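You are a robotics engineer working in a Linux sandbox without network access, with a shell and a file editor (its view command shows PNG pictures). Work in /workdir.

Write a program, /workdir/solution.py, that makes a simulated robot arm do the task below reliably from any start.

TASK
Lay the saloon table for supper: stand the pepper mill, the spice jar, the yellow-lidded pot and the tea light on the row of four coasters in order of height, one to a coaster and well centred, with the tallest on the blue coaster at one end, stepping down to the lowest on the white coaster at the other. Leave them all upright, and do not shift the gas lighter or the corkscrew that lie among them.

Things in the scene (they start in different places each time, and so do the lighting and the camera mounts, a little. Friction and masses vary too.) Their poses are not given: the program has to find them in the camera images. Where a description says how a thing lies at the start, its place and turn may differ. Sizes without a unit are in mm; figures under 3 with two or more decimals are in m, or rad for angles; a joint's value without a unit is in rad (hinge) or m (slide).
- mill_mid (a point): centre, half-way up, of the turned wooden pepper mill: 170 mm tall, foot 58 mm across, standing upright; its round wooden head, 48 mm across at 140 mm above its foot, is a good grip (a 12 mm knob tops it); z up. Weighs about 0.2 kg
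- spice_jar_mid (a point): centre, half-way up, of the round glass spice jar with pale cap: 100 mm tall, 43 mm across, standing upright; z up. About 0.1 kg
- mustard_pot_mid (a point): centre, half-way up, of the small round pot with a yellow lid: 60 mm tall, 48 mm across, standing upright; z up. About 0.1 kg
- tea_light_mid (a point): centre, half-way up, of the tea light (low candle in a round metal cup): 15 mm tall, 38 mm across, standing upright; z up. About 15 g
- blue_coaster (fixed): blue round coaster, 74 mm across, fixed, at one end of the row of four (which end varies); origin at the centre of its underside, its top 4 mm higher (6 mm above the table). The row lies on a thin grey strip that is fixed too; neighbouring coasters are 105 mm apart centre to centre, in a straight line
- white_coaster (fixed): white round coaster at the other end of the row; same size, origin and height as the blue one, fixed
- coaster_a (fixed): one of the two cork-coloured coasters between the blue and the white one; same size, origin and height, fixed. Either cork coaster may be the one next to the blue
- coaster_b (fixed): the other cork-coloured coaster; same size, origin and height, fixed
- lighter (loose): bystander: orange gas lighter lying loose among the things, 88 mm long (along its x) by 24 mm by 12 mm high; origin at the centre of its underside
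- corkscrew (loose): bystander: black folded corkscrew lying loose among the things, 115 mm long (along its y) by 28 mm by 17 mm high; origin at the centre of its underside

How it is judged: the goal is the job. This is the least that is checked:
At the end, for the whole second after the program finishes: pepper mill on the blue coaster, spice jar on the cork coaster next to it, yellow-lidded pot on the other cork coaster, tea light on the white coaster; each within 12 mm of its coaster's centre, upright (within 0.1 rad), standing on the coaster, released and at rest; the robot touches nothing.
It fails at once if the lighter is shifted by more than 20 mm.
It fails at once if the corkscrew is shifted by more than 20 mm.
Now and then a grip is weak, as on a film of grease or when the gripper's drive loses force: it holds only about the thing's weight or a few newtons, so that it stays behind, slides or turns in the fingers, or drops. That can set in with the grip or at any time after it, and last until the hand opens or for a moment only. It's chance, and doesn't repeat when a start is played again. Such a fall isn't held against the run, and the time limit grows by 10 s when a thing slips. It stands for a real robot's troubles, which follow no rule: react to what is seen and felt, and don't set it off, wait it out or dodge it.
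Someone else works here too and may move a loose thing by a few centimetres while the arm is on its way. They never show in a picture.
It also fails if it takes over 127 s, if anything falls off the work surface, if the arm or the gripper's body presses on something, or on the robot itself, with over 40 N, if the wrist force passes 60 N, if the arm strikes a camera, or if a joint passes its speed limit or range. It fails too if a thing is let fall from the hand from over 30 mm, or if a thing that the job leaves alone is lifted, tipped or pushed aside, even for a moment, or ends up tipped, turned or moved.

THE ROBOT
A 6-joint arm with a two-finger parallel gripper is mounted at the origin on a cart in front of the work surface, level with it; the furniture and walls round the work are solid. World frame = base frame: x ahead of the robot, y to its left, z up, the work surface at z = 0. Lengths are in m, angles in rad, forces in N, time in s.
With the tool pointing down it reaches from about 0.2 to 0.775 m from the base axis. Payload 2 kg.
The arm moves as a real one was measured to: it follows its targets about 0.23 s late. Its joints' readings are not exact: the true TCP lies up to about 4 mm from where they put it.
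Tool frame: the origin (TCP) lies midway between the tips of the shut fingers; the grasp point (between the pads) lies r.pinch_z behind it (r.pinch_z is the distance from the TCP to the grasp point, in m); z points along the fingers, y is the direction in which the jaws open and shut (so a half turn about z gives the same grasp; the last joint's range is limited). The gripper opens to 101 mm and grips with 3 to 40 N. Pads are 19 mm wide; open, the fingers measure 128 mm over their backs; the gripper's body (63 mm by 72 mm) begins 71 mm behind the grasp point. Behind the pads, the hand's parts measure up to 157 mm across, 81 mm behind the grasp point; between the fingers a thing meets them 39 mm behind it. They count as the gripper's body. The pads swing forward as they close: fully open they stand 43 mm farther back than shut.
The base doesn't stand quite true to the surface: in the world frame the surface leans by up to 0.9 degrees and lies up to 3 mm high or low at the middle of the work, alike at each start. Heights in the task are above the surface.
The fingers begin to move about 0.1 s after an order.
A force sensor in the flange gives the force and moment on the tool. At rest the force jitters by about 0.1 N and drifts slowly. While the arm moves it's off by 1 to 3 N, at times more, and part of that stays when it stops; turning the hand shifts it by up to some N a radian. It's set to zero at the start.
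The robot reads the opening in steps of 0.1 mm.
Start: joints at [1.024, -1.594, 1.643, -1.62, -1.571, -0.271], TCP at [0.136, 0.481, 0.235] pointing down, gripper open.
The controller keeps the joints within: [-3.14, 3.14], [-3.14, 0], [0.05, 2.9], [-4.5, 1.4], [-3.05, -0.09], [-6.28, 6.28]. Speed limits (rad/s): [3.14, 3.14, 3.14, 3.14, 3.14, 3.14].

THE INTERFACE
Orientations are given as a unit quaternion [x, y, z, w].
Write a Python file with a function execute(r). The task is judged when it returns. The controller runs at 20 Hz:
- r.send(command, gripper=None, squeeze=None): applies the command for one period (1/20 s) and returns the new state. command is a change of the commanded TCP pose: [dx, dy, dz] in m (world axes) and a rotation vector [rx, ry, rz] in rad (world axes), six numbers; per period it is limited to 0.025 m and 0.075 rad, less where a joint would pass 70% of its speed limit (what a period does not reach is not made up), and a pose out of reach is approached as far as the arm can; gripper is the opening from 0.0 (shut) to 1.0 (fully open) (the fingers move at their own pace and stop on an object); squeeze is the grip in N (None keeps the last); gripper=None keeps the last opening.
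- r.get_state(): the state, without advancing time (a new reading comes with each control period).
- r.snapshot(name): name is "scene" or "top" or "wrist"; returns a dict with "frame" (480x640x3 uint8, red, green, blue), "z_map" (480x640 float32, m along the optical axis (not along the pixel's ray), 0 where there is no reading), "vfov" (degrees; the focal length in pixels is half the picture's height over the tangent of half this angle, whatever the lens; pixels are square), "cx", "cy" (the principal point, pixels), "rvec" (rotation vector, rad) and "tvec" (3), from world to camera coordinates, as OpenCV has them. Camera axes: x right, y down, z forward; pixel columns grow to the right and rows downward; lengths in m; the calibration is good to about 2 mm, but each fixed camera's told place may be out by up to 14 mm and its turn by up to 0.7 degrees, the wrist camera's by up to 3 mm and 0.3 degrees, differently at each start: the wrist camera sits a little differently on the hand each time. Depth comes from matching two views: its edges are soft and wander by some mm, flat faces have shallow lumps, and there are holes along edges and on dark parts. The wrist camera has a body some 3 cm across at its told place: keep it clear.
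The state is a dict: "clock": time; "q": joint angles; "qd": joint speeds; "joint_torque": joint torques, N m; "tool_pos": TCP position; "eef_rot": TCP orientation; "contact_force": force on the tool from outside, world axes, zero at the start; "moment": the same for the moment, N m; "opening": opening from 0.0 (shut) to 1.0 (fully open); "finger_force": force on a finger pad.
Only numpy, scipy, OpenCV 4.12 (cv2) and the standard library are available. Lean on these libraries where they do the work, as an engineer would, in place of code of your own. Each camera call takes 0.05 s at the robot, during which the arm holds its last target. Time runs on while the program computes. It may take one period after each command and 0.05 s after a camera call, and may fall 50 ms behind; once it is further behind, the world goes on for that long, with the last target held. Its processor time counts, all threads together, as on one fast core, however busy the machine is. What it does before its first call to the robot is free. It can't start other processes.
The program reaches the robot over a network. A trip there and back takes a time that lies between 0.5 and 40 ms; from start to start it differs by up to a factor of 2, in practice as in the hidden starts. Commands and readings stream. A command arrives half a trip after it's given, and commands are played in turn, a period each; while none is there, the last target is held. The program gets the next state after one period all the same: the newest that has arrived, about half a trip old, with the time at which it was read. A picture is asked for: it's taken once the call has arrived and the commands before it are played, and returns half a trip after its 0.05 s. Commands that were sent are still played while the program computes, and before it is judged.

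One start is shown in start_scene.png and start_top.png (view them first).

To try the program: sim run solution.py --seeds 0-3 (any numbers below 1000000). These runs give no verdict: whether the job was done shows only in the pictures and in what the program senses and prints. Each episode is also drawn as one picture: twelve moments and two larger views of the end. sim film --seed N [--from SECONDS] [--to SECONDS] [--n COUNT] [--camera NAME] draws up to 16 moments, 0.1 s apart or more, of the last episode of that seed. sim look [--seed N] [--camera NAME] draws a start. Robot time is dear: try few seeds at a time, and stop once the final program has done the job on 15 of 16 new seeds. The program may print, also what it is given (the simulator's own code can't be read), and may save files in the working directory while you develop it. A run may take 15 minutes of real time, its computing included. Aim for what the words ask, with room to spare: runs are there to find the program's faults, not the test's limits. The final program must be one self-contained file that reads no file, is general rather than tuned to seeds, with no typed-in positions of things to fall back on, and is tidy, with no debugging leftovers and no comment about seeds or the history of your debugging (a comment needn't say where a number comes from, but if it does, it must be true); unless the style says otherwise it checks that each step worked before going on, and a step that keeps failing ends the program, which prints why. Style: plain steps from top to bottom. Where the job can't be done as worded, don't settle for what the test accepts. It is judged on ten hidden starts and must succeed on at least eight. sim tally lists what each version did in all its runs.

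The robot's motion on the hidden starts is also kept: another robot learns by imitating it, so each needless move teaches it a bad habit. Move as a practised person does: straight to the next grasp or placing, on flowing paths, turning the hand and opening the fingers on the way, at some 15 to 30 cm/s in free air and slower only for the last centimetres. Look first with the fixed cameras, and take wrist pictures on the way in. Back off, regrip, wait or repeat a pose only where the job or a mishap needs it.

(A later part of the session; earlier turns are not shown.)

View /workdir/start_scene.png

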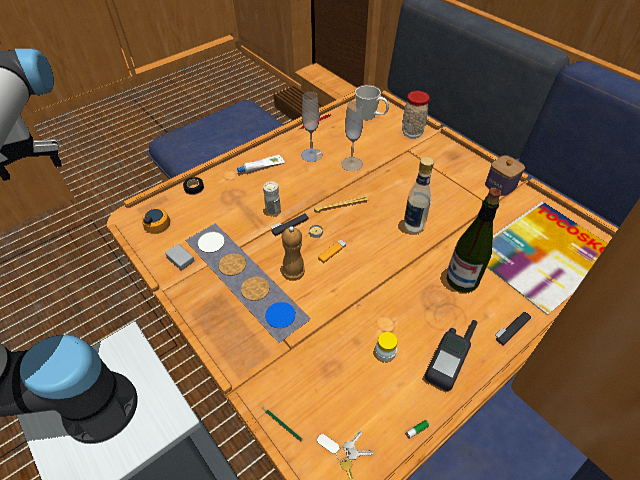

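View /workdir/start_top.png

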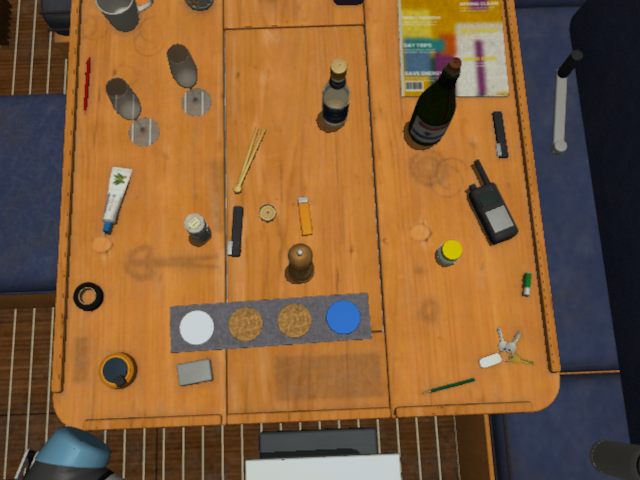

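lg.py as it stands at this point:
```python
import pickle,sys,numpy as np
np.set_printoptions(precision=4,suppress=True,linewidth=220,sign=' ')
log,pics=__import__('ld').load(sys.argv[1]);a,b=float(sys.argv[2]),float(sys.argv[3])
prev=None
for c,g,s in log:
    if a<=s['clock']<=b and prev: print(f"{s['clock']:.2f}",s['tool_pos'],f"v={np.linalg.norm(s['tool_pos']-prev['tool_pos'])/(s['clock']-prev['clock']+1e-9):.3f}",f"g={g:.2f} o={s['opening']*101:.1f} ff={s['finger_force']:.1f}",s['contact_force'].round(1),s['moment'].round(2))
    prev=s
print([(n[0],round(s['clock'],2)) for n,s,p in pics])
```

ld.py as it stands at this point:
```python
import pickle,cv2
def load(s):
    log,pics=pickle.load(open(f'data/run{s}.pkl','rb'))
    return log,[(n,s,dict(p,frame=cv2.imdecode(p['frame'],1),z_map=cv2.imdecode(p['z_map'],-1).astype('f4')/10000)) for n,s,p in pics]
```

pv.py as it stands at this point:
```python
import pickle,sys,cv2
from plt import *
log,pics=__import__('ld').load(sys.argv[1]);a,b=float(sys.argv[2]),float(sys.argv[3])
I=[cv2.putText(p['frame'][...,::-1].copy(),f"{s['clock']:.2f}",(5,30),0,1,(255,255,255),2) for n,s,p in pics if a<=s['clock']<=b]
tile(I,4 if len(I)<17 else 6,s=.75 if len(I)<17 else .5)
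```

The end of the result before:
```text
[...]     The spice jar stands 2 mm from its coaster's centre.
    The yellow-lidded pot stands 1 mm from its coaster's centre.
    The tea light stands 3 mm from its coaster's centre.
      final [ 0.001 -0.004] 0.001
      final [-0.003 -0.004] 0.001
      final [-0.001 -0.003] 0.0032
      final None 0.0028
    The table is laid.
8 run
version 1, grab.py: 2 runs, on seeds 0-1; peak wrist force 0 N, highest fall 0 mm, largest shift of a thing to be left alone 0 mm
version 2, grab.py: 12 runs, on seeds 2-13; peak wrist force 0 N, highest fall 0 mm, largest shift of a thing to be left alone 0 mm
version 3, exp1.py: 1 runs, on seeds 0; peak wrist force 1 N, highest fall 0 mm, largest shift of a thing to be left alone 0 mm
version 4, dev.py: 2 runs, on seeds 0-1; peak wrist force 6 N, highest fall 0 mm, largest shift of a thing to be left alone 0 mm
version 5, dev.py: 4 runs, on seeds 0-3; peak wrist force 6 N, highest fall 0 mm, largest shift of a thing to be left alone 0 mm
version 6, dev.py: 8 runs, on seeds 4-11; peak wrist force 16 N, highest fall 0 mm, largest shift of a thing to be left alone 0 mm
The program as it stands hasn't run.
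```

```bash
cd /workdir; echo S8; python3 lg.py 8 2.6 4.9 | cut -c1-110; echo S4; python3 lg.py 4 5.0 8.0| cut -c1-110; echo S10; python3 lg.py 10 11.2 13.2| cut -c1-110; echo S6;  python3 lg.py 6 15.4 17| cut -c1-110; python3 - <<'E'
import ld,numpy as np
for s in range(4,12):
    log,p=ld.load(s);F=np.array([x[2]['contact_force'] for x in log]);i=np.linalg.norm(F,axis=1).argmax();print(s,log[i][2]['clock'],F[i],log[i][2]['opening'],log[i][2]['tool_pos'], len(p))
    print('  ',sorted({(round(x[2]['opening']*101),round(x[2]['finger_force'])) for x in log if x[1]==0 and x[2]['finger_force']>0}))
E
```

```text
S8
2.62 [ 0.4697  0.1248  0.2   ] v=0.256 g=0.75 o=76.0 ff=0.0 [ 0.2  0.2 -1.1] [ 0.01 -0.   -0.01]
2.73 [ 0.4919  0.1017  0.1977] v=0.276 g=0.75 o=76.0 ff=0.0 [-1.9  0.4 -1.1] [-0.12 -0.14 -0.01]
2.78 [ 0.5005  0.0924  0.1967] v=0.253 g=0.75 o=76.0 ff=0.0 [-0.3 -0.1 -1. ] [ 0.02  0.04 -0.  ]
2.83 [ 0.5093  0.0831  0.1956] v=0.257 g=0.75 o=76.0 ff=0.0 [ 1.2 -1.3  0.5] [-0.02 -0.01 -0.01]
2.88 [ 0.518   0.0739  0.194 ] v=0.256 g=0.75 o=76.0 ff=0.0 [-0.1 -0.3  0.7] [-0.06 -0.07  0.  ]
2.93 [ 0.5259  0.0656  0.1918] v=0.233 g=0.75 o=76.0 ff=0.0 [ 0.6 -1.6 -0.8] [-0.1  -0.08 -0.01]
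2.98 [ 0.5325  0.0585  0.1888] v=0.202 g=0.75 o=76.0 ff=0.0 [ 0.3 -0.4  0.9] [-0.11 -0.09 -0.01]
3.10 [ 0.5432  0.0471  0.1771] v=0.168 g=0.75 o=76.0 ff=0.0 [ 0.3 -2.   0.5] [-0.1  -0.09 -0.  ]
3.15 [ 0.546  0.044  0.171] v=0.147 g=0.75 o=76.0 ff=0.0 [ 0.1  0.6  0.7] [-0.06 -0.05 -0.01]
3.20 [ 0.5482  0.0418  0.1641] v=0.150 g=0.75 o=76.0 ff=0.0 [ 0.8  1.4  0.2] [-0.06 -0.05  0.  ]
3.25 [ 0.5495  0.0403  0.1567] v=0.155 g=0.75 o=76.0 ff=0.0 [ 0.5 -0.  -0.9] [-0.03 -0.03  0.  ]
3.30 [ 0.5504  0.0393  0.1497] v=0.142 g=0.75 o=76.0 ff=0.0 [-0.1  0.8 -0.7] [-0.02 -0.03  0.  ]
3.35 [ 0.5509  0.0386  0.1435] v=0.124 g=0.75 o=76.0 ff=0.0 [ 1.   0.1 -0.9] [-0.02 -0.03 -0.01]
3.40 [ 0.5513  0.0381  0.1383] v=0.106 g=0.75 o=76.0 ff=0.0 [-0.  -0.2  0.3] [-0.02 -0.   -0.01]
3.45 [ 0.5516  0.0378  0.1339] v=0.089 g=0.75 o=76.0 ff=0.0 [-0.5  0.7 -0.1] [-0.01 -0.   -0.01]
3.50 [ 0.5518  0.0375  0.1301] v=0.076 g=0.75 o=76.0 ff=0.0 [-0.4 -0.2 -0.4] [-0.01  0.01  0.  ]
3.55 [ 0.5519  0.0373  0.1269] v=0.064 g=0.75 o=76.0 ff=0.0 [ 0.1  0.6 -0.3] [-0.   -0.01 -0.  ]
3.60 [ 0.552   0.0372  0.1242] v=0.053 g=0.75 o=76.0 ff=0.0 [ 0.4  0.6  0.6] [-0.01  0.01  0.  ]
3.65 [ 0.552   0.0371  0.122 ] v=0.045 g=0.75 o=76.0 ff=0.0 [ 0.3  0.   0.6] [-0.01 -0.    0.  ]
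3.70 [ 0.5521  0.037   0.1202] v=0.037 g=0.75 o=76.0 ff=0.0 [ 0.5 -0.1  0.4] [-0.01 -0.    0.  ]
3.75 [ 0.5521  0.037   0.1187] v=0.029 g=0.75 o=76.0 ff=0.0 [ 0.7 -0.1  0.1] [-0.02  0.    0.  ]
3.80 [ 0.5521  0.037   0.1177] v=0.020 g=0.75 o=76.0 ff=0.0 [ 0.6  0.4  0.1] [-0.02  0.   -0.  ]
3.92 [ 0.5522  0.0369  0.1166] v=0.009 g=0.75 o=76.0 ff=0.0 [ 0.3  0.8 -0.1] [-0.02  0.01 -0.  ]
3.97 [ 0.5522  0.0369  0.1165] v=0.002 g=0.75 o=76.0 ff=0.0 [ 0.2  0.4 -0.2] [-0.   -0.01 -0.01]
4.02 [ 0.5521  0.0369  0.1172] v=0.013 g=0.75 o=76.0 ff=0.0 [ 0.3  0.7 -0.2] [-0.    0.01  0.  ]
4.07 [ 0.5521  0.0369  0.1191] v=0.038 g=0.75 o=76.0 ff=0.0 [-0.1  1.  -0.8] [-0.   -0.01 -0.01]
4.12 [ 0.5521  0.037   0.1224] v=0.067 g=0.75 o=76.0 ff=0.0 [-0.  -0.3 -1.6] [-0.   -0.01 -0.  ]
4.17 [ 0.5522  0.037   0.1274] v=0.099 g=0.75 o=76.0 ff=0.0 [-0.1 -0.5 -1.6] [-0.   -0.01 -0.  ]
4.22 [ 0.5524  0.0371  0.134 ] v=0.132 g=0.75 o=76.0 ff=0.0 [-0.7  0.4 -1.8] [-0.01 -0.01 -0.01]
4.27 [ 0.5527  0.0372  0.1421] v=0.162 g=0.75 o=76.0 ff=0.0 [ 0.  -0.2 -1.5] [-0.01  0.01  0.  ]
4.32 [ 0.5533  0.0376  0.1506] v=0.171 g=0.75 o=76.0 ff=0.0 [ 0.4 -0.3 -0.3] [-0.02  0.    0.  ]
4.37 [ 0.5539  0.0382  0.1584] v=0.158 g=0.75 o=76.0 ff=0.0 [-0.7  1.2 -0.1] [-0.02  0.   -0.01]
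4.42 [ 0.5547  0.0392  0.1649] v=0.133 g=0.75 o=76.0 ff=0.0 [ 0.1  0.2  0.5] [-0.03  0.01 -0.01]
4.53 [ 0.5569  0.0425  0.1729] v=0.076 g=0.75 o=76.0 ff=0.0 [-0.2  0.6  0.3] [ 0.02 -0.02 -0.  ]
4.58 [ 0.5578  0.0439  0.1734] v=0.035 g=0.75 o=76.0 ff=0.0 [ 0.1 -0.2  1.6] [-0.01  0.01  0.  ]
4.63 [ 0.5589  0.0453  0.1718] v=0.048 g=0.75 o=76.0 ff=0.0 [ 0.3  0.3  1.5] [-0.01  0.   -0.01]
4.68 [ 0.5598  0.0465  0.1674] v=0.092 g=0.75 o=76.0 ff=0.0 [ 0.3  0.9  1.2] [ 0.01 -0.   -0.01]
4.73 [ 0.5607  0.0475  0.1615] v=0.122 g=0.75 o=76.0 ff=0.0 [ 0.9  0.2 -0.8] [ 0.   -0.01 -0.01]
4.78 [ 0.5612  0.0483  0.1548] v=0.134 g=0.75 o=76.0 ff=0.0 [ 0.7  0.9 -1. ] [ 0.02 -0.01 -0.  ]
4.83 [ 0.5615  0.0487  0.1485] v=0.127 g=0.75 o=76.0 ff=0.0 [ 0.9  1.3  0.9] [ 0.01 -0.    0.  ]
4.88 [ 0.5618  0.049   0.1429] v=0.112 g=0.75 o=76.0 ff=0.0 [ 1.   0.3  0.4] [ 0.    0.01 -0.01]
[('w', 0.06), ('t', 0.12), ('s', 0.26), ('w', 2.12), ('w', 2.68), ('w', 3.05), ('w', 3.87), ('w', 4.48), ('w',
S4
5.02 [ 0.6277 -0.3     0.1117] v=0.005 g=0.00 o=76.0 ff=0.0 [ 0.3  0.3  0.3] [ 0.01 -0.    0.  ]
5.07 [ 0.6277 -0.3     0.1115] v=0.003 g=0.00 o=73.0 ff=0.0 [ 0.1  0.6 -0.3] [-0.02 -0.03  0.  ]
5.12 [ 0.6277 -0.3001  0.1114] v=0.002 g=0.00 o=66.7 ff=0.0 [ 0.4  0.2 -0.4] [-0.01 -0.02 -0.  ]
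5.17 [ 0.6277 -0.3001  0.1113] v=0.001 g=0.00 o=60.4 ff=0.0 [ 0.4  0.3 -0.3] [-0.01 -0.01 -0.01]
5.22 [ 0.6277 -0.3001  0.1113] v=0.001 g=0.00 o=53.9 ff=0.0 [ 0.4  0.3 -0.4] [-0.   -0.02  0.01]
5.27 [ 0.6278 -0.3001  0.1113] v=0.001 g=0.00 o=48.0 ff=14.2 [ 1.9 -0.  10.9] [-0.07 -0.33  0.01]
5.32 [ 0.6279 -0.3002  0.1116] v=0.007 g=0.00 o=47.6 ff=19.3 [ 0.1  0.1  3.8] [-0.    0.12 -0.01]
5.37 [ 0.6279 -0.3002  0.1116] v=0.000 g=0.00 o=47.6 ff=19.3 [ 0.3  0.4  3.4] [ 0.02  0.12  0.  ]
5.42 [ 0.6278 -0.3001  0.1117] v=0.002 g=0.00 o=47.6 ff=19.2 [ 0.3  0.5  1.7] [-0.01  0.09 -0.  ]
5.47 [ 0.6277 -0.3     0.1122] v=0.011 g=0.00 o=47.6 ff=19.9 [-0.   0.2 -2.3] [-0.  0.  0.]
5.52 [ 0.6276 -0.2999  0.1139] v=0.035 g=0.00 o=48.0 ff=10.1 [ 0.6  0.4 -2.5] [-0.01 -0.01  0.  ]
5.57 [ 0.6275 -0.2997  0.1173] v=0.067 g=0.00 o=47.4 ff=23.5 [ 0.7  0.8 -2.3] [ 0.01  0.    0.01]
5.68 [ 0.6262 -0.2974  0.128 ] v=0.095 g=0.00 o=47.4 ff=23.3 [ 0.8  0.2 -0.7] [-0.01 -0.01 -0.01]
5.73 [ 0.6254 -0.2958  0.1314] v=0.077 g=0.00 o=47.4 ff=23.3 [ 0.7  0.1 -0.4] [ 0.11  0.07  0.01]
5.78 [ 0.6252 -0.2953  0.1332] v=0.038 g=0.00 o=47.4 ff=23.3 [ 0.1  0.4 -1.1] [ 0.09  0.01 -0.  ]
5.90 [ 0.6252 -0.2957  0.1337] v=0.006 g=0.00 o=47.4 ff=23.3 [ 0.2 -0.2 -1.8] [-0.02  0.01  0.01]
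5.95 [ 0.6254 -0.2959  0.1335] v=0.006 g=0.00 o=47.4 ff=23.3 [-0.1  0.1 -1.7] [ 0.01  0.01  0.02]
6.00 [ 0.6255 -0.2961  0.1327] v=0.017 g=0.00 o=47.4 ff=23.3 [ 0.2 -0.2 -1.4] [ 0.01 -0.01  0.01]
6.05 [ 0.6256 -0.2963  0.1308] v=0.039 g=0.00 o=47.4 ff=23.3 [ 0.8  0.4 -1.8] [-0.01 -0.01  0.01]
6.10 [ 0.6256 -0.2963  0.1283] v=0.050 g=0.00 o=47.4 ff=23.3 [ 0.1  0.6 -1.5] [-0.01 -0.   -0.  ]
6.15 [ 0.6256 -0.2964  0.1258] v=0.050 g=0.00 o=47.4 ff=23.3 [ 0.5  0.2 -2.3] [-0.   -0.02  0.01]
6.20 [ 0.6256 -0.2964  0.1235] v=0.046 g=0.00 o=47.4 ff=23.3 [ 0.5  0.8 -1.1] [-0.01 -0.02  0.01]
6.25 [ 0.6256 -0.2965  0.1215] v=0.040 g=0.00 o=47.4 ff=23.3 [-0.1  0.  -1.3] [-0.01 -0.    0.01]
6.30 [ 0.6256 -0.2965  0.1198] v=0.034 g=0.00 o=47.4 ff=23.3 [-0.1 -0.2 -1.1] [-0.02 -0.01  0.  ]
6.35 [ 0.6255 -0.2965  0.1183] v=0.029 g=0.00 o=47.4 ff=23.3 [-0.6 -0.5 -1.5] [-0.   -0.01  0.  ]
6.40 [ 0.6255 -0.2965  0.1173] v=0.021 g=0.00 o=47.4 ff=23.3 [ 0.4 -0.5 -1.1] [-0.01 -0.01 -0.  ]
6.45 [ 0.6255 -0.2965  0.1166] v=0.013 g=0.00 o=47.4 ff=23.3 [ 0.2 -0.2 -1.6] [-0.02 -0.01  0.01]
6.50 [ 0.6255 -0.2965  0.1163] v=0.007 g=0.75 o=47.4 ff=23.3 [ 0.1  0.4 -1. ] [-0.01  0.    0.01]
6.55 [ 0.6256 -0.2966  0.1162] v=0.003 g=0.75 o=47.4 ff=23.4 [ 0.1 -0.2  1. ] [-0.    0.15  0.  ]
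6.60 [ 0.6256 -0.2966  0.1161] v=0.002 g=0.75 o=50.5 ff=0.0 [ 0.1  0.3  0.6] [ 0.01  0.    0.01]
6.65 [ 0.6256 -0.2966  0.116 ] v=0.002 g=0.75 o=56.7 ff=0.0 [ 0.2 -0.   0.9] [-0.    0.   -0.01]
6.70 [ 0.6256 -0.2966  0.116 ] v=0.001 g=0.75 o=63.0 ff=0.0 [ 0.2 -0.2  0.6] [-0.01  0.01 -0.01]
6.75 [ 0.6256 -0.2966  0.1159] v=0.001 g=0.75 o=69.5 ff=0.0 [ 0.2  0.   0.5] [-0.  0.  0.]
6.80 [ 0.6256 -0.2966  0.1159] v=0.001 g=0.75 o=75.2 ff=0.0 [ 0.3  0.1  0.8] [-0.01 -0.02  0.01]
6.85 [ 0.6256 -0.2966  0.1159] v=0.000 g=0.75 o=75.9 ff=0.0 [ 0.1  0.   0.4] [-0.01 -0.02 -0.  ]
6.90 [ 0.6256 -0.2966  0.1159] v=0.000 g=0.75 o=76.0 ff=0.0 [ 0.5  0.1  0.4] [-0.03 -0.01 -0.  ]
6.95 [ 0.6256 -0.2966  0.1159] v=0.000 g=0.75 o=76.0 ff=0.0 [ 0.4 -0.1  0.4] [-0.01 -0.01  0.01]
7.00 [ 0.6256 -0.2966  0.1159] v=0.000 g=0.75 o=76.0 ff=0.0 [ 0.2 -0.3  0.2] [-0.03 -0.01  0.  ]
7.11 [ 0.6256 -0.2966  0.1159] v=0.000 g=0.75 o=76.0 ff=0.0 [ 0.  -0.3  0.5] [-0.02 -0.01  0.01]
7.16 [ 0.6256 -0.2966  0.1158] v=0.001 g=0.75 o=76.0 ff=0.0 [ 0.3 -0.1  0.8] [-0.02 -0.    0.01]
7.21 [ 0.6258 -0.2966  0.1154] v=0.009 g=0.75 o=76.0 ff=0.0 [ 0.3 -0.5  0.7] [-0.01 -0.02 -0.01]
7.26 [ 0.626  -0.2966  0.1145] v=0.019 g=0.75 o=76.0 ff=0.0 [ 0.3  0.2  0.8] [-0.02 -0.01  0.  ]
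7.31 [ 0.6262 -0.2966  0.1134] v=0.022 g=0.75 o=76.0 ff=0.0 [ 1.2  0.1  0.7] [-0.01 -0.02  0.  ]
7.36 [ 0.6263 -0.2966  0.1125] v=0.018 g=0.75 o=76.0 ff=0.0 [ 0.5  0.1  0.2] [ 0.01 -0.03  0.01]
7.47 [ 0.6265 -0.2966  0.1116] v=0.008 g=0.00 o=76.0 ff=0.0 [ 0.3  0.4  0.3] [ 0.   -0.02  0.  ]
7.53 [ 0.6265 -0.2966  0.1115] v=0.003 g=0.00 o=76.0 ff=0.0 [ 0.4  0.1  0.4] [-0. -0. -0.]
7.58 [ 0.6265 -0.2966  0.1114] v=0.001 g=0.00 o=73.0 ff=0.0 [ 0.3  0.2 -0.1] [-0.01 -0.02  0.  ]
7.62 [ 0.6265 -0.2966  0.1113] v=0.001 g=0.00 o=66.7 ff=0.0 [ 0.4  0.2 -0.3] [-0.01 -0.01  0.  ]
7.67 [ 0.6265 -0.2966  0.1113] v=0.001 g=0.00 o=60.4 ff=0.0 [ 0.3  0.3 -0.1] [-0.01 -0.01  0.  ]
7.72 [ 0.6266 -0.2966  0.1113] v=0.000 g=0.00 o=53.9 ff=0.0 [ 0.1  0.3 -0.2] [ 0.   -0.01 -0.  ]
7.78 [ 0.6266 -0.2967  0.1113] v=0.001 g=0.00 o=48.0 ff=14.1 [ 0.9 -0.3 10.9] [-0.   -0.14  0.  ]
7.83 [ 0.6267 -0.2968  0.1116] v=0.007 g=0.00 o=47.6 ff=19.3 [ 0.5 -0.1  3.1] [ 0.03  0.18  0.  ]
7.88 [ 0.6267 -0.2968  0.1116] v=0.000 g=0.00 o=47.6 ff=19.3 [ 0.1  0.1  3.1] [ 0.02  0.17  0.01]
7.92 [ 0.6266 -0.2967  0.1117] v=0.002 g=0.00 o=47.6 ff=19.2 [ 0.3  0.3  1. ] [ 0.01  0.12  0.01]
7.97 [ 0.6265 -0.2965  0.1122] v=0.011 g=0.00 o=47.6 ff=20.0 [ 0.   0.7 -3.1] [ 0.01  0.01  0.  ]
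[('w', 0.06), ('t', 0.12), ('s', 0.26), ('w', 3.23), ('w', 3.74), ('w', 4.15), ('w', 4.92), ('w', 5.63), ('w',
S10
11.21 [ 0.6235  0.2138  0.0525] v=0.001 g=0.00 o=49.0 ff=0.0 [-0.2  0.1  0.1] [-0.01 -0.03 -0.02]
11.26 [ 0.6236  0.2138  0.0525] v=0.001 g=0.00 o=42.7 ff=0.4 [-0.5 -0.3  0.3] [-0.06 -0.17 -0.02]
11.31 [ 0.6238  0.2139  0.0528] v=0.006 g=0.00 o=41.3 ff=19.8 [ 0.  -0.2  2.8] [ 0.   -0.1  -0.01]
11.36 [ 0.6238  0.2139  0.0528] v=0.000 g=0.00 o=41.3 ff=19.8 [-0.  -0.4  3.1] [-0.   -0.07 -0.01]
11.41 [ 0.6238  0.2139  0.0528] v=0.000 g=0.00 o=41.3 ff=19.8 [-0.4 -0.1  2.9] [-0.01 -0.05 -0.01]
11.46 [ 0.6237  0.2138  0.0528] v=0.002 g=0.00 o=41.3 ff=19.4 [-0.9  0.2 -0. ] [ 0.02  0.09 -0.01]
11.51 [ 0.6234  0.2138  0.0534] v=0.012 g=0.00 o=41.7 ff=7.6 [-0.3  0.1 -0.9] [ 0.02  0.06 -0.02]
11.56 [ 0.6233  0.2137  0.0552] v=0.038 g=0.00 o=41.7 ff=5.7 [-0.4  0.2 -1.5] [ 0.02  0.02 -0.01]
11.61 [ 0.6232  0.2136  0.0586] v=0.067 g=0.00 o=41.7 ff=5.3 [ 1.  -0.2 -0.9] [ 0.01 -0.06 -0.01]
11.72 [ 0.6215  0.2116  0.0693] v=0.095 g=0.00 o=41.0 ff=27.5 [-0.5 -0.3 -0.6] [ 0.01  0.    0.01]
11.78 [ 0.6204  0.2103  0.0728] v=0.076 g=0.00 o=41.0 ff=27.5 [-0.   0.4 -0.2] [-0.07  0.1   0.01]
11.82 [ 0.6201  0.2099  0.0745] v=0.037 g=0.00 o=41.0 ff=27.5 [-0.4  0.2 -1.2] [-0.04  0.04  0.01]
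11.93 [ 0.6202  0.2103  0.0751] v=0.006 g=0.00 o=41.0 ff=27.5 [-0.3 -0.1 -1.5] [-0.01 -0.   -0.01]
11.98 [ 0.6204  0.2104  0.0749] v=0.006 g=0.00 o=41.0 ff=27.5 [-0.1  0.  -1.2] [-0.    0.01  0.  ]
12.03 [ 0.6206  0.2106  0.0741] v=0.017 g=0.00 o=41.0 ff=27.5 [ 0.4  0.2 -1.3] [ 0.01 -0.01  0.01]
12.08 [ 0.6207  0.2107  0.0726] v=0.031 g=0.00 o=41.0 ff=27.5 [ 0.3  0.5 -1. ] [-0.   -0.01 -0.  ]
12.13 [ 0.6207  0.2108  0.0707] v=0.038 g=0.00 o=41.0 ff=27.5 [ 0.2  0.1 -1.7] [ 0.   -0.01  0.  ]
12.18 [ 0.6207  0.2108  0.0689] v=0.037 g=0.00 o=41.0 ff=27.5 [ 0.2 -0.5 -1.3] [-0.   -0.01  0.  ]
12.23 [ 0.6207  0.2109  0.0672] v=0.033 g=0.00 o=41.0 ff=27.5 [ 0.2 -1.1 -1.1] [-0.01 -0.   -0.01]
12.28 [ 0.6207  0.2109  0.0658] v=0.028 g=0.00 o=41.0 ff=27.5 [ 0.  -0.8 -1.4] [ 0.01 -0.01 -0.  ]
12.33 [ 0.6206  0.2109  0.0648] v=0.020 g=0.00 o=41.0 ff=27.5 [-0.1 -0.5 -1.3] [-0.   -0.   -0.01]
12.38 [ 0.6207  0.2109  0.0642] v=0.012 g=0.00 o=41.0 ff=27.5 [-0.2 -0.3 -0.8] [-0.01 -0.01 -0.01]
12.43 [ 0.6207  0.2109  0.0639] v=0.007 g=0.70 o=41.0 ff=27.5 [-0.1 -0.5 -0.5] [-0.   -0.03 -0.  ]
12.48 [ 0.6207  0.2109  0.0637] v=0.004 g=0.70 o=41.0 ff=27.5 [-0.  -0.2 -1. ] [-0.01 -0.01 -0.  ]
12.53 [ 0.6207  0.2109  0.0635] v=0.002 g=0.70 o=44.1 ff=0.0 [ 0.1 -0.4  0.4] [-0.02  0.01 -0.01]
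12.58 [ 0.6208  0.2109  0.0635] v=0.001 g=0.70 o=50.4 ff=0.0 [ 0.1 -0.2  0.5] [-0.02 -0.01 -0.03]
12.63 [ 0.6208  0.2109  0.0635] v=0.001 g=0.70 o=56.7 ff=0.0 [-0.1 -0.2  0.5] [-0.02 -0.01 -0.01]
12.68 [ 0.6208  0.2109  0.0635] v=0.000 g=0.70 o=63.0 ff=0.0 [-0.1 -0.4  0.7] [-0.01 -0.    0.01]
12.73 [ 0.6208  0.2109  0.0635] v=0.001 g=0.70 o=69.5 ff=0.0 [ 0.2 -0.3  0.7] [-0.02 -0.01 -0.01]
12.78 [ 0.6208  0.2109  0.0635] v=0.000 g=0.70 o=71.0 ff=0.0 [-0.  -0.3  0.6] [-0.01 -0.02  0.  ]
12.83 [ 0.6208  0.2109  0.0635] v=0.000 g=0.70 o=71.0 ff=0.0 [-0.2 -0.4  0.3] [-0.02 -0.01  0.  ]
12.88 [ 0.6208  0.211   0.0635] v=0.000 g=0.70 o=71.0 ff=0.0 [-0.  -0.3  0.8] [-0.02 -0.03 -0.  ]
12.93 [ 0.6208  0.2109  0.0635] v=0.000 g=0.70 o=71.0 ff=0.0 [-0.1 -0.2  0.4] [-0.02 -0.01 -0.01]
13.05 [ 0.6208  0.2109  0.0634] v=0.000 g=0.70 o=71.0 ff=0.0 [-0.  -0.5  0.3] [-0.02 -0.01 -0.02]
13.10 [ 0.6208  0.211   0.0634] v=0.002 g=0.70 o=71.0 ff=0.0 [-0.1 -0.4  0.7] [-0.03 -0.02 -0.02]
13.15 [ 0.6207  0.2111  0.0627] v=0.014 g=0.70 o=71.0 ff=0.0 [-0.2  0.1  0.7] [-0.03 -0.03  0.  ]
13.20 [ 0.6205  0.2114  0.0612] v=0.030 g=0.70 o=71.0 ff=0.0 [-0.6 -0.1  0.8] [-0.01 -0.02 -0.  ]
[('w', 0.06), ('t', 0.12), ('s', 0.27), ('w', 3.09), ('w', 3.66), ('w', 4.08), ('w', 4.84), ('w', 5.56), ('w',
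S6
15.44 [ 0.6754 -0.2552  0.014 ] v=0.001 g=0.00 o=53.9 ff=0.0 [-1.4  0.5  0.1] [-0.01 -0.    0.  ]
15.49 [ 0.6754 -0.2552  0.014 ] v=0.000 g=0.00 o=47.6 ff=2.1 [-0.7  0.5  2.2] [ 0.11 -0.19 -0.02]
15.54 [ 0.6757 -0.2553  0.0145] v=0.011 g=0.00 o=46.3 ff=19.9 [-1.4  0.3  4. ] [ 0.01  0.01 -0.03]
15.59 [ 0.6757 -0.2553  0.0144] v=0.001 g=0.00 o=46.3 ff=20.0 [-1.5  0.3  4.3] [-0.    0.02 -0.02]
15.64 [ 0.6757 -0.2553  0.0144] v=0.000 g=0.00 o=46.3 ff=20.0 [-1.7  0.2  4.4] [ 0.    0.02 -0.01]
15.69 [ 0.6756 -0.2553  0.0145] v=0.002 g=0.00 o=46.3 ff=19.8 [-1.1  0.1  1.5] [-0.05 -0.08 -0.01]
15.74 [ 0.6754 -0.2551  0.0149] v=0.011 g=0.00 o=46.9 ff=7.4 [-1.1  0.5 -0.3] [ 0.01  0.05 -0.01]
15.79 [ 0.6753 -0.255   0.0167] v=0.036 g=0.00 o=46.9 ff=3.6 [-1.2 -0.2  0.2] [ 0.01  0.06 -0.02]
15.84 [ 0.6753 -0.2548  0.0201] v=0.068 g=0.00 o=45.7 ff=4.8 [-1.3 -0.7 -0.2] [-0.05  0.11  0.  ]
15.96 [ 0.6746 -0.2522  0.0309] v=0.095 g=0.00 o=43.1 ff=5.8 [-1.7 -0.3 -0.1] [-0.03  0.04 -0.02]
16.01 [ 0.6742 -0.2505  0.0343] v=0.076 g=0.00 o=43.1 ff=5.4 [-1.7  0.3  0.7] [ 0.07  0.09 -0.  ]
16.06 [ 0.6741 -0.2499  0.036 ] v=0.037 g=0.00 o=43.1 ff=5.1 [-1.8  0.4  0.2] [ 0.04  0.05 -0.02]
16.18 [ 0.674  -0.2503  0.0366] v=0.006 g=0.00 o=43.1 ff=5.0 [-1.8  0.4  0.3] [ 0.06  0.08 -0.02]
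16.23 [ 0.6741 -0.2506  0.0365] v=0.005 g=0.75 o=43.1 ff=5.1 [-2.   0.2  0.2] [ 0.05  0.05 -0.02]
16.27 [ 0.6742 -0.2507  0.0365] v=0.004 g=0.75 o=43.1 ff=5.3 [-1.5  0.4  0.2] [ 0.09  0.06 -0.03]
16.32 [ 0.6742 -0.2509  0.0364] v=0.003 g=0.75 o=46.1 ff=0.0 [-1.5  0.2 -0. ] [-0.02  0.05 -0.01]
16.38 [ 0.6742 -0.251   0.0363] v=0.002 g=0.75 o=52.4 ff=0.0 [-1.9  0.4  0.4] [ 0.    0.06 -0.02]
16.43 [ 0.6742 -0.2511  0.0363] v=0.002 g=0.75 o=58.8 ff=0.0 [-1.3  0.2  0.2] [ 0.01  0.05 -0.02]
16.48 [ 0.6742 -0.2511  0.0363] v=0.001 g=0.75 o=65.1 ff=0.0 [-1.8  0.3  0.5] [-0.    0.04 -0.01]
16.52 [ 0.6743 -0.2511  0.0363] v=0.001 g=0.75 o=71.5 ff=0.0 [-1.4  0.1  0.6] [ 0.01  0.06 -0.03]
16.57 [ 0.6743 -0.2512  0.0363] v=0.001 g=0.75 o=75.8 ff=0.0 [-1.5  0.4  0.3] [-0.    0.05 -0.02]
16.62 [ 0.6743 -0.2512  0.0363] v=0.000 g=0.75 o=76.0 ff=0.0 [-1.5  0.2 -0.2] [ 0.    0.04 -0.02]
16.68 [ 0.6743 -0.2512  0.0363] v=0.000 g=0.75 o=76.0 ff=0.0 [-1.7  0.5  0.2] [-0.    0.05 -0.03]
16.73 [ 0.6743 -0.2512  0.0362] v=0.000 g=0.75 o=76.0 ff=0.0 [-1.8  0.3 -0.1] [ 0.01  0.04 -0.01]
16.77 [ 0.6743 -0.2512  0.0363] v=0.000 g=0.75 o=76.0 ff=0.0 [-1.5  0.3  0. ] [ 0.    0.03 -0.01]
16.90 [ 0.6743 -0.2512  0.0362] v=0.000 g=0.75 o=76.0 ff=0.0 [-1.5  0.   0.2] [ 0.01  0.04 -0.03]
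16.95 [ 0.6743 -0.2512  0.0362] v=0.002 g=0.75 o=76.0 ff=0.0 [-1.6  0.4  0.7] [ 0.01  0.05 -0.01]
17.00 [ 0.6744 -0.2513  0.0354] v=0.015 g=0.75 o=76.0 ff=0.0 [-1.8 -0.1  0.3] [-0.    0.04 -0.01]
[('w', 0.06), ('t', 0.13), ('s', 0.28), ('w', 2.11), ('w', 2.67), ('w', 3.05), ('w', 3.82), ('w', 4.59), ('w',
4 26.4417 [-9.48102424e+00 -1.14097156e-02  1.41447715e+01] 0.3656051587301587 [ 0.53965344  0.12793794 -0.00636912] 48
   [(37, 8), (37, 9), (37, 10), (38, 4), (41, 19), (43, 0), (43, 11), (47, 8), (47, 11), (47, 13), (47, 19), (47, 20), (47, 23), (48, 0), (48, 2), (48, 10), (48, 14), (48, 19), (48, 20)]
5 6.6083 [-0.77161279  1.96742312  7.90552238] 0.46210317460317457 [ 0.46397669 -0.03804428  0.12210061] 41
   [(36, 10), (41, 19), (41, 20), (46, 22), (46, 23), (47, 19), (47, 20), (47, 21), (47, 22), (49, 0)]
6 4.1667 [-0.6266613  -0.15528365 10.6116019 ] 0.4743353174603175 [0.65293097 0.1706154  0.11768289] 44
   [(37, 9), (38, 0), (41, 19), (43, 1), (43, 5), (43, 6), (46, 5), (46, 20), (47, 4), (47, 7), (47, 19), (47, 20), (48, 0), (48, 2), (48, 10)]
7 5.1333 [-1.45055982  0.33552059 10.10024202] 0.4743353174603175 [ 0.65247859 -0.21906068  0.112991  ] 39
   [(37, 9), (38, 0), (41, 19), (41, 20), (43, 0), (47, 19), (47, 20), (48, 4), (48, 11)]
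8 24.35 [-0.84602367  1.54832754  8.93643009] 0.36016865079365074 [ 0.46200632 -0.09177014  0.00863897] 41
   [(36, 14), (36, 15), (37, 1), (37, 2), (37, 7), (37, 9), (38, 0), (41, 19), (43, 0), (47, 18), (47, 19), (47, 20), (48, 3), (48, 8)]
9 5.0167 [-1.31081732 -0.33119257  4.67678447] 0.4702579365079365 [ 0.56080605 -0.02313599  0.11640951] 40
   [(37, 9), (41, 19), (41, 20), (44, 1), (47, 19), (47, 20), (49, 1)]
10 5.1917 [-1.40725371  0.99354788 10.07884365] 0.4743353174603175 [ 0.5980478  -0.27077383  0.11285472] 42
   [(37, 9), (38, 0), (41, 19), (41, 20), (41, 28), (42, 5), (42, 6), (42, 8), (43, 0), (47, 19), (47, 20), (48, 3), (48, 12), (54, 0)]
11 12.825 [-3.10384737  0.70317344 10.17610489] 0.40909722222222217 [0.44813993 0.04717746 0.06048862] 39
   [(37, 9), (41, 19), (41, 20), (44, 1), (47, 20), (48, 19), (48, 20), (49, 0), (49, 2)]
```

```bash
cd /workdir; python3 lg.py 4 25.9 27.0 | cut -c1-110; python3 lg.py 8 23.0 24.7| cut -c1-110; python3 - <<'E'
import ld,numpy as np,solution as S,pickle
# apparent place of the hand in the start picture: shows how the wrist camera's true mount varies
for s in range(14):
    d=pickle.load(open(f'data/seed{s}.pkl','rb'));p=d['wrist'];z=p['z_map'];f=240/np.tan(np.radians(p['vfov']/2));v,u=np.mgrid[:480,:640]
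    R=S.Rotation.from_rotvec(p['rvec']).as_matrix();P=(np.dstack([(u-p['cx'])/f*z,(v-p['cy'])/f*z,z])-p['tvec'])@R
    L=(P-d['state']['tool_pos'])@S.Rotation.from_quat(d['state']['eef_rot']).as_matrix()
    hand=(z>0)&(z<.2);body=hand&(abs(L[...,1])<.02)&(L[...,2]<-.1)
    dark=(p['frame'].max(2)<30)
    o=[]
    for sg in(1,-1):
        m=hand&(sg*L[...,1]>.045)&(L[...,2]>-.07)&(L[...,0]>.004);o+= [np.median(L[m][:,1]),np.percentile(L[m][:,2],98)]
    print(s,np.round(1000*np.array([np.median(L[body][:,0]),(o[0]+o[2])/2,o[1],o[3]]),1))
E
python3 pv.py 4 25 28.5
```

View /workdir/o.png

```text
25.93 [ 0.5399  0.1274 -0.0016] v=0.042 g=0.59 o=60.0 ff=0.0 [ 0.  -0.2  0.2] [ 0.01  0.01  0.  ]
25.98 [ 0.5399  0.1275 -0.0033] v=0.034 g=0.59 o=60.0 ff=0.0 [-0.   0.4  0.6] [ 0.01 -0.   -0.01]
26.03 [ 0.5399  0.1276 -0.0045] v=0.025 g=0.59 o=60.0 ff=0.0 [ 0.5  0.1  0.4] [ 0.01 -0.01  0.  ]
26.14 [ 0.54    0.1277 -0.0059] v=0.013 g=0.00 o=60.0 ff=0.0 [ 0.4  0.7  0.3] [ 0.   -0.01  0.  ]
26.19 [ 0.54    0.1278 -0.0062] v=0.005 g=0.00 o=60.0 ff=0.0 [ 0.4  0.1  0.1] [-0.01 -0.01  0.  ]
26.24 [ 0.54    0.1278 -0.0063] v=0.004 g=0.00 o=57.0 ff=0.0 [ 0.5  0.3  0.1] [ 0.   -0.04  0.01]
26.29 [ 0.54    0.1278 -0.0064] v=0.002 g=0.00 o=50.8 ff=0.0 [ 0.4  0.1 -0.3] [-0.01 -0.01 -0.01]
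26.34 [ 0.54    0.1278 -0.0065] v=0.002 g=0.00 o=44.3 ff=0.0 [ 0.4  0.4 -0. ] [ 0.01 -0.03  0.01]
26.39 [ 0.5401  0.1278 -0.0066] v=0.001 g=0.00 o=38.0 ff=4.0 [-1.5 -0.2  7.5] [ 0.13  1.08 -0.  ]
26.44 [ 0.5397  0.1279 -0.0064] v=0.009 g=0.00 o=36.9 ff=8.8 [-9.5 -0.  14.1] [ 0.14  3.53  0.06]
26.49 [ 0.5396  0.128  -0.0063] v=0.001 g=0.00 o=36.9 ff=8.7 [-8.9  0.6 12.9] [ 0.12  3.19  0.08]
26.54 [ 0.5396  0.128  -0.0063] v=0.000 g=0.00 o=36.9 ff=8.8 [-8.9  0.3 12.9] [ 0.11  3.2   0.08]
26.59 [ 0.5396  0.128  -0.0063] v=0.002 g=0.00 o=36.8 ff=8.1 [-7.3  0.5  8.9] [ 0.18  2.74  0.04]
26.64 [ 0.5398  0.1279 -0.0056] v=0.014 g=0.00 o=36.5 ff=9.8 [ 0.3  0.  -0.6] [ 0.02 -0.05  0.  ]
26.69 [ 0.5399  0.1277 -0.0037] v=0.038 g=0.00 o=36.5 ff=9.8 [ 1.1  0.1 -0.7] [ 0.   -0.01  0.  ]
26.74 [ 0.5398  0.1276 -0.0004] v=0.066 g=0.00 o=36.5 ff=9.8 [ 0.9  0.5 -1.6] [ 0.04 -0.01  0.01]
26.86 [ 0.5387  0.1251  0.0103] v=0.095 g=0.00 o=36.5 ff=9.8 [ 0.3  0.3  0.3] [ 0.    0.01  0.  ]
26.91 [ 0.5376  0.1232  0.0138] v=0.082 g=0.00 o=36.5 ff=9.8 [ 0.   1.9  0.7] [ 0.14 -0.1   0.  ]
26.96 [ 0.5354  0.1199  0.0164] v=0.094 g=0.00 o=36.5 ff=9.8 [ 0.6  1.8  0.4] [ 0.13 -0.08  0.01]
[('w', 0.06), ('t', 0.12), ('s', 0.26), ('w', 3.23), ('w', 3.74), ('w', 4.15), ('w', 4.92), ('w', 5.63), ('w',
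23.02 [ 0.6303 -0.0919  0.0229] v=0.197 g=0.00 o=36.8 ff=9.4 [ 1.   1.7 -2.1] [ 0.01 -0.04  0.01]
23.07 [ 0.6202 -0.094   0.0233] v=0.206 g=0.00 o=36.8 ff=9.4 [ 0.4  0.3 -1.2] [ 0.01 -0.02  0.  ]
23.12 [ 0.6099 -0.0962  0.0235] v=0.211 g=0.00 o=36.8 ff=9.4 [ 0.4 -0.2  0.2] [-0.01 -0.01  0.01]
23.23 [ 0.5837 -0.1015  0.024 ] v=0.229 g=0.00 o=36.8 ff=9.4 [-0.9 -0.4  0.6] [-0.05  0.15  0.  ]
23.28 [ 0.5734 -0.1033  0.0241] v=0.209 g=0.00 o=36.8 ff=9.4 [ 1.4 -0.1  0.2] [-0.02 -0.06  0.01]
23.33 [ 0.5627 -0.1048  0.0242] v=0.217 g=0.00 o=36.8 ff=9.4 [-0.1 -1.8 -1.3] [-0.05 -0.06  0.01]
23.38 [ 0.5512 -0.1058  0.0244] v=0.231 g=0.00 o=36.8 ff=9.4 [ 0.8 -0.7  0.1] [-0.05 -0.02  0.01]
23.43 [ 0.5396 -0.1063  0.0246] v=0.233 g=0.00 o=36.8 ff=9.4 [-0.2 -0.  -0. ] [-0.06 -0.01  0.01]
23.48 [ 0.528  -0.1062  0.0247] v=0.232 g=0.00 o=36.8 ff=9.4 [ 1.3 -0.4 -0.3] [-0.06 -0.01  0.01]
23.53 [ 0.5166 -0.1053  0.0249] v=0.228 g=0.00 o=36.9 ff=7.3 [-0.1 -1.4 -0.5] [-0.04  0.05  0.01]
23.58 [ 0.5059 -0.1038  0.025 ] v=0.217 g=0.00 o=37.3 ff=1.6 [-1.1 -0.3  2. ] [-0.04  0.08  0.01]
23.63 [ 0.4962 -0.1018  0.025 ] v=0.197 g=0.00 o=37.5 ff=1.1 [-0.5 -0.4 -0.8] [-0.02  0.1   0.02]
23.75 [ 0.4785 -0.0964  0.0236] v=0.159 g=0.00 o=36.4 ff=14.1 [ 1.6 -0.3 -0.6] [ 0.03  0.13  0.02]
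23.80 [ 0.4732 -0.0945  0.0224] v=0.116 g=0.00 o=36.4 ff=14.1 [ 1.8  0.5  0.1] [ 0.04  0.11  0.01]
23.85 [ 0.4694 -0.0931  0.0206] v=0.088 g=0.00 o=36.4 ff=14.1 [-0.3 -0.2 -1. ] [ 0.02  0.08  0.  ]
23.90 [ 0.4667 -0.0922  0.0184] v=0.071 g=0.00 o=36.4 ff=14.1 [ 0.4 -0.4 -0.1] [ 0.02  0.07  0.02]
23.95 [ 0.4649 -0.0918  0.0163] v=0.057 g=0.00 o=36.4 ff=14.1 [ 0.2 -0.4  0.2] [ 0.01  0.05  0.02]
24.00 [ 0.4637 -0.0915  0.0144] v=0.045 g=0.00 o=36.4 ff=14.1 [-0.5 -0.7  0.1] [-0.01  0.04  0.01]
24.05 [ 0.463  -0.0915  0.0127] v=0.037 g=0.00 o=36.4 ff=14.1 [ 0.4 -0.7 -0.5] [ 0.    0.01  0.01]
24.10 [ 0.4624 -0.0914  0.0113] v=0.031 g=0.00 o=36.4 ff=14.1 [ 0.6 -0.4  0.1] [ 0.    0.01  0.  ]
24.15 [ 0.4621 -0.0915  0.0101] v=0.024 g=0.00 o=36.4 ff=14.1 [ 0.3 -0.4  0.2] [-0.01 -0.01  0.01]
24.20 [ 0.4619 -0.0915  0.0092] v=0.019 g=0.00 o=36.4 ff=14.3 [-0.1  0.3  1.8] [ 0.12 -0.01  0.01]
24.25 [ 0.4619 -0.0916  0.0088] v=0.008 g=0.00 o=36.4 ff=14.6 [-0.4  1.3  6.2] [ 0.3   0.15  0.  ]
24.30 [ 0.462  -0.0917  0.0087] v=0.004 g=0.59 o=36.4 ff=14.7 [-0.5  1.1  8.4] [ 0.36  0.22  0.01]
24.35 [ 0.462  -0.0918  0.0086] v=0.002 g=0.59 o=36.4 ff=14.8 [-0.8  1.5  8.9] [ 0.4   0.24  0.01]
24.40 [ 0.4618 -0.0918  0.0085] v=0.005 g=0.59 o=39.4 ff=0.0 [ 0.1  0.5  0.2] [ 0.    0.02  0.01]
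24.45 [ 0.4616 -0.0917  0.0082] v=0.008 g=0.59 o=45.7 ff=0.0 [ 0.4 -0.1  0.4] [ 0.    0.02  0.01]
24.50 [ 0.4615 -0.0917  0.0081] v=0.002 g=0.59 o=52.0 ff=0.0 [ 0.3  0.2  0.5] [-0.02  0.01  0.01]
24.62 [ 0.4615 -0.0917  0.008 ] v=0.000 g=0.59 o=60.0 ff=0.0 [ 0.8 -0.   0.4] [-0.    0.01  0.01]
24.67 [ 0.4614 -0.0917  0.0081] v=0.002 g=0.59 o=60.0 ff=0.0 [ 1.  -0.  -0.5] [-0.   -0.01  0.01]
[('w', 0.06), ('t', 0.12), ('s', 0.26), ('w', 2.12), ('w', 2.68), ('w', 3.05), ('w', 3.87), ('w', 4.48), ('w',
0 [ 12.5   0.2 -45.  -45.7]
1 [ 12.6  -2.4 -44.6 -44.9]
2 [ 11.5   0.2 -44.5 -44.4]
3 [ 14.3  -0.5 -44.2 -43.6]
4 [ 14.   -0.2 -40.9 -41.8]
5 [ 15.7   0.3 -42.5 -41.7]
6 [ 14.6   0.5 -45.9 -46. ]
7 [ 13.6  -1.  -43.6 -43.5]
8 [ 13.4  -1.3 -44.7 -44.9]
9 [ 14.    1.1 -43.3 -43.5]
10 [ 11.8  -2.1 -42.4 -43.9]
11 [ 11.    0.4 -44.3 -43.4]
12 [ 15.4  -0.4 -44.5 -44. ]
13 [ 13.8   1.1 -44.  -44.5]
```

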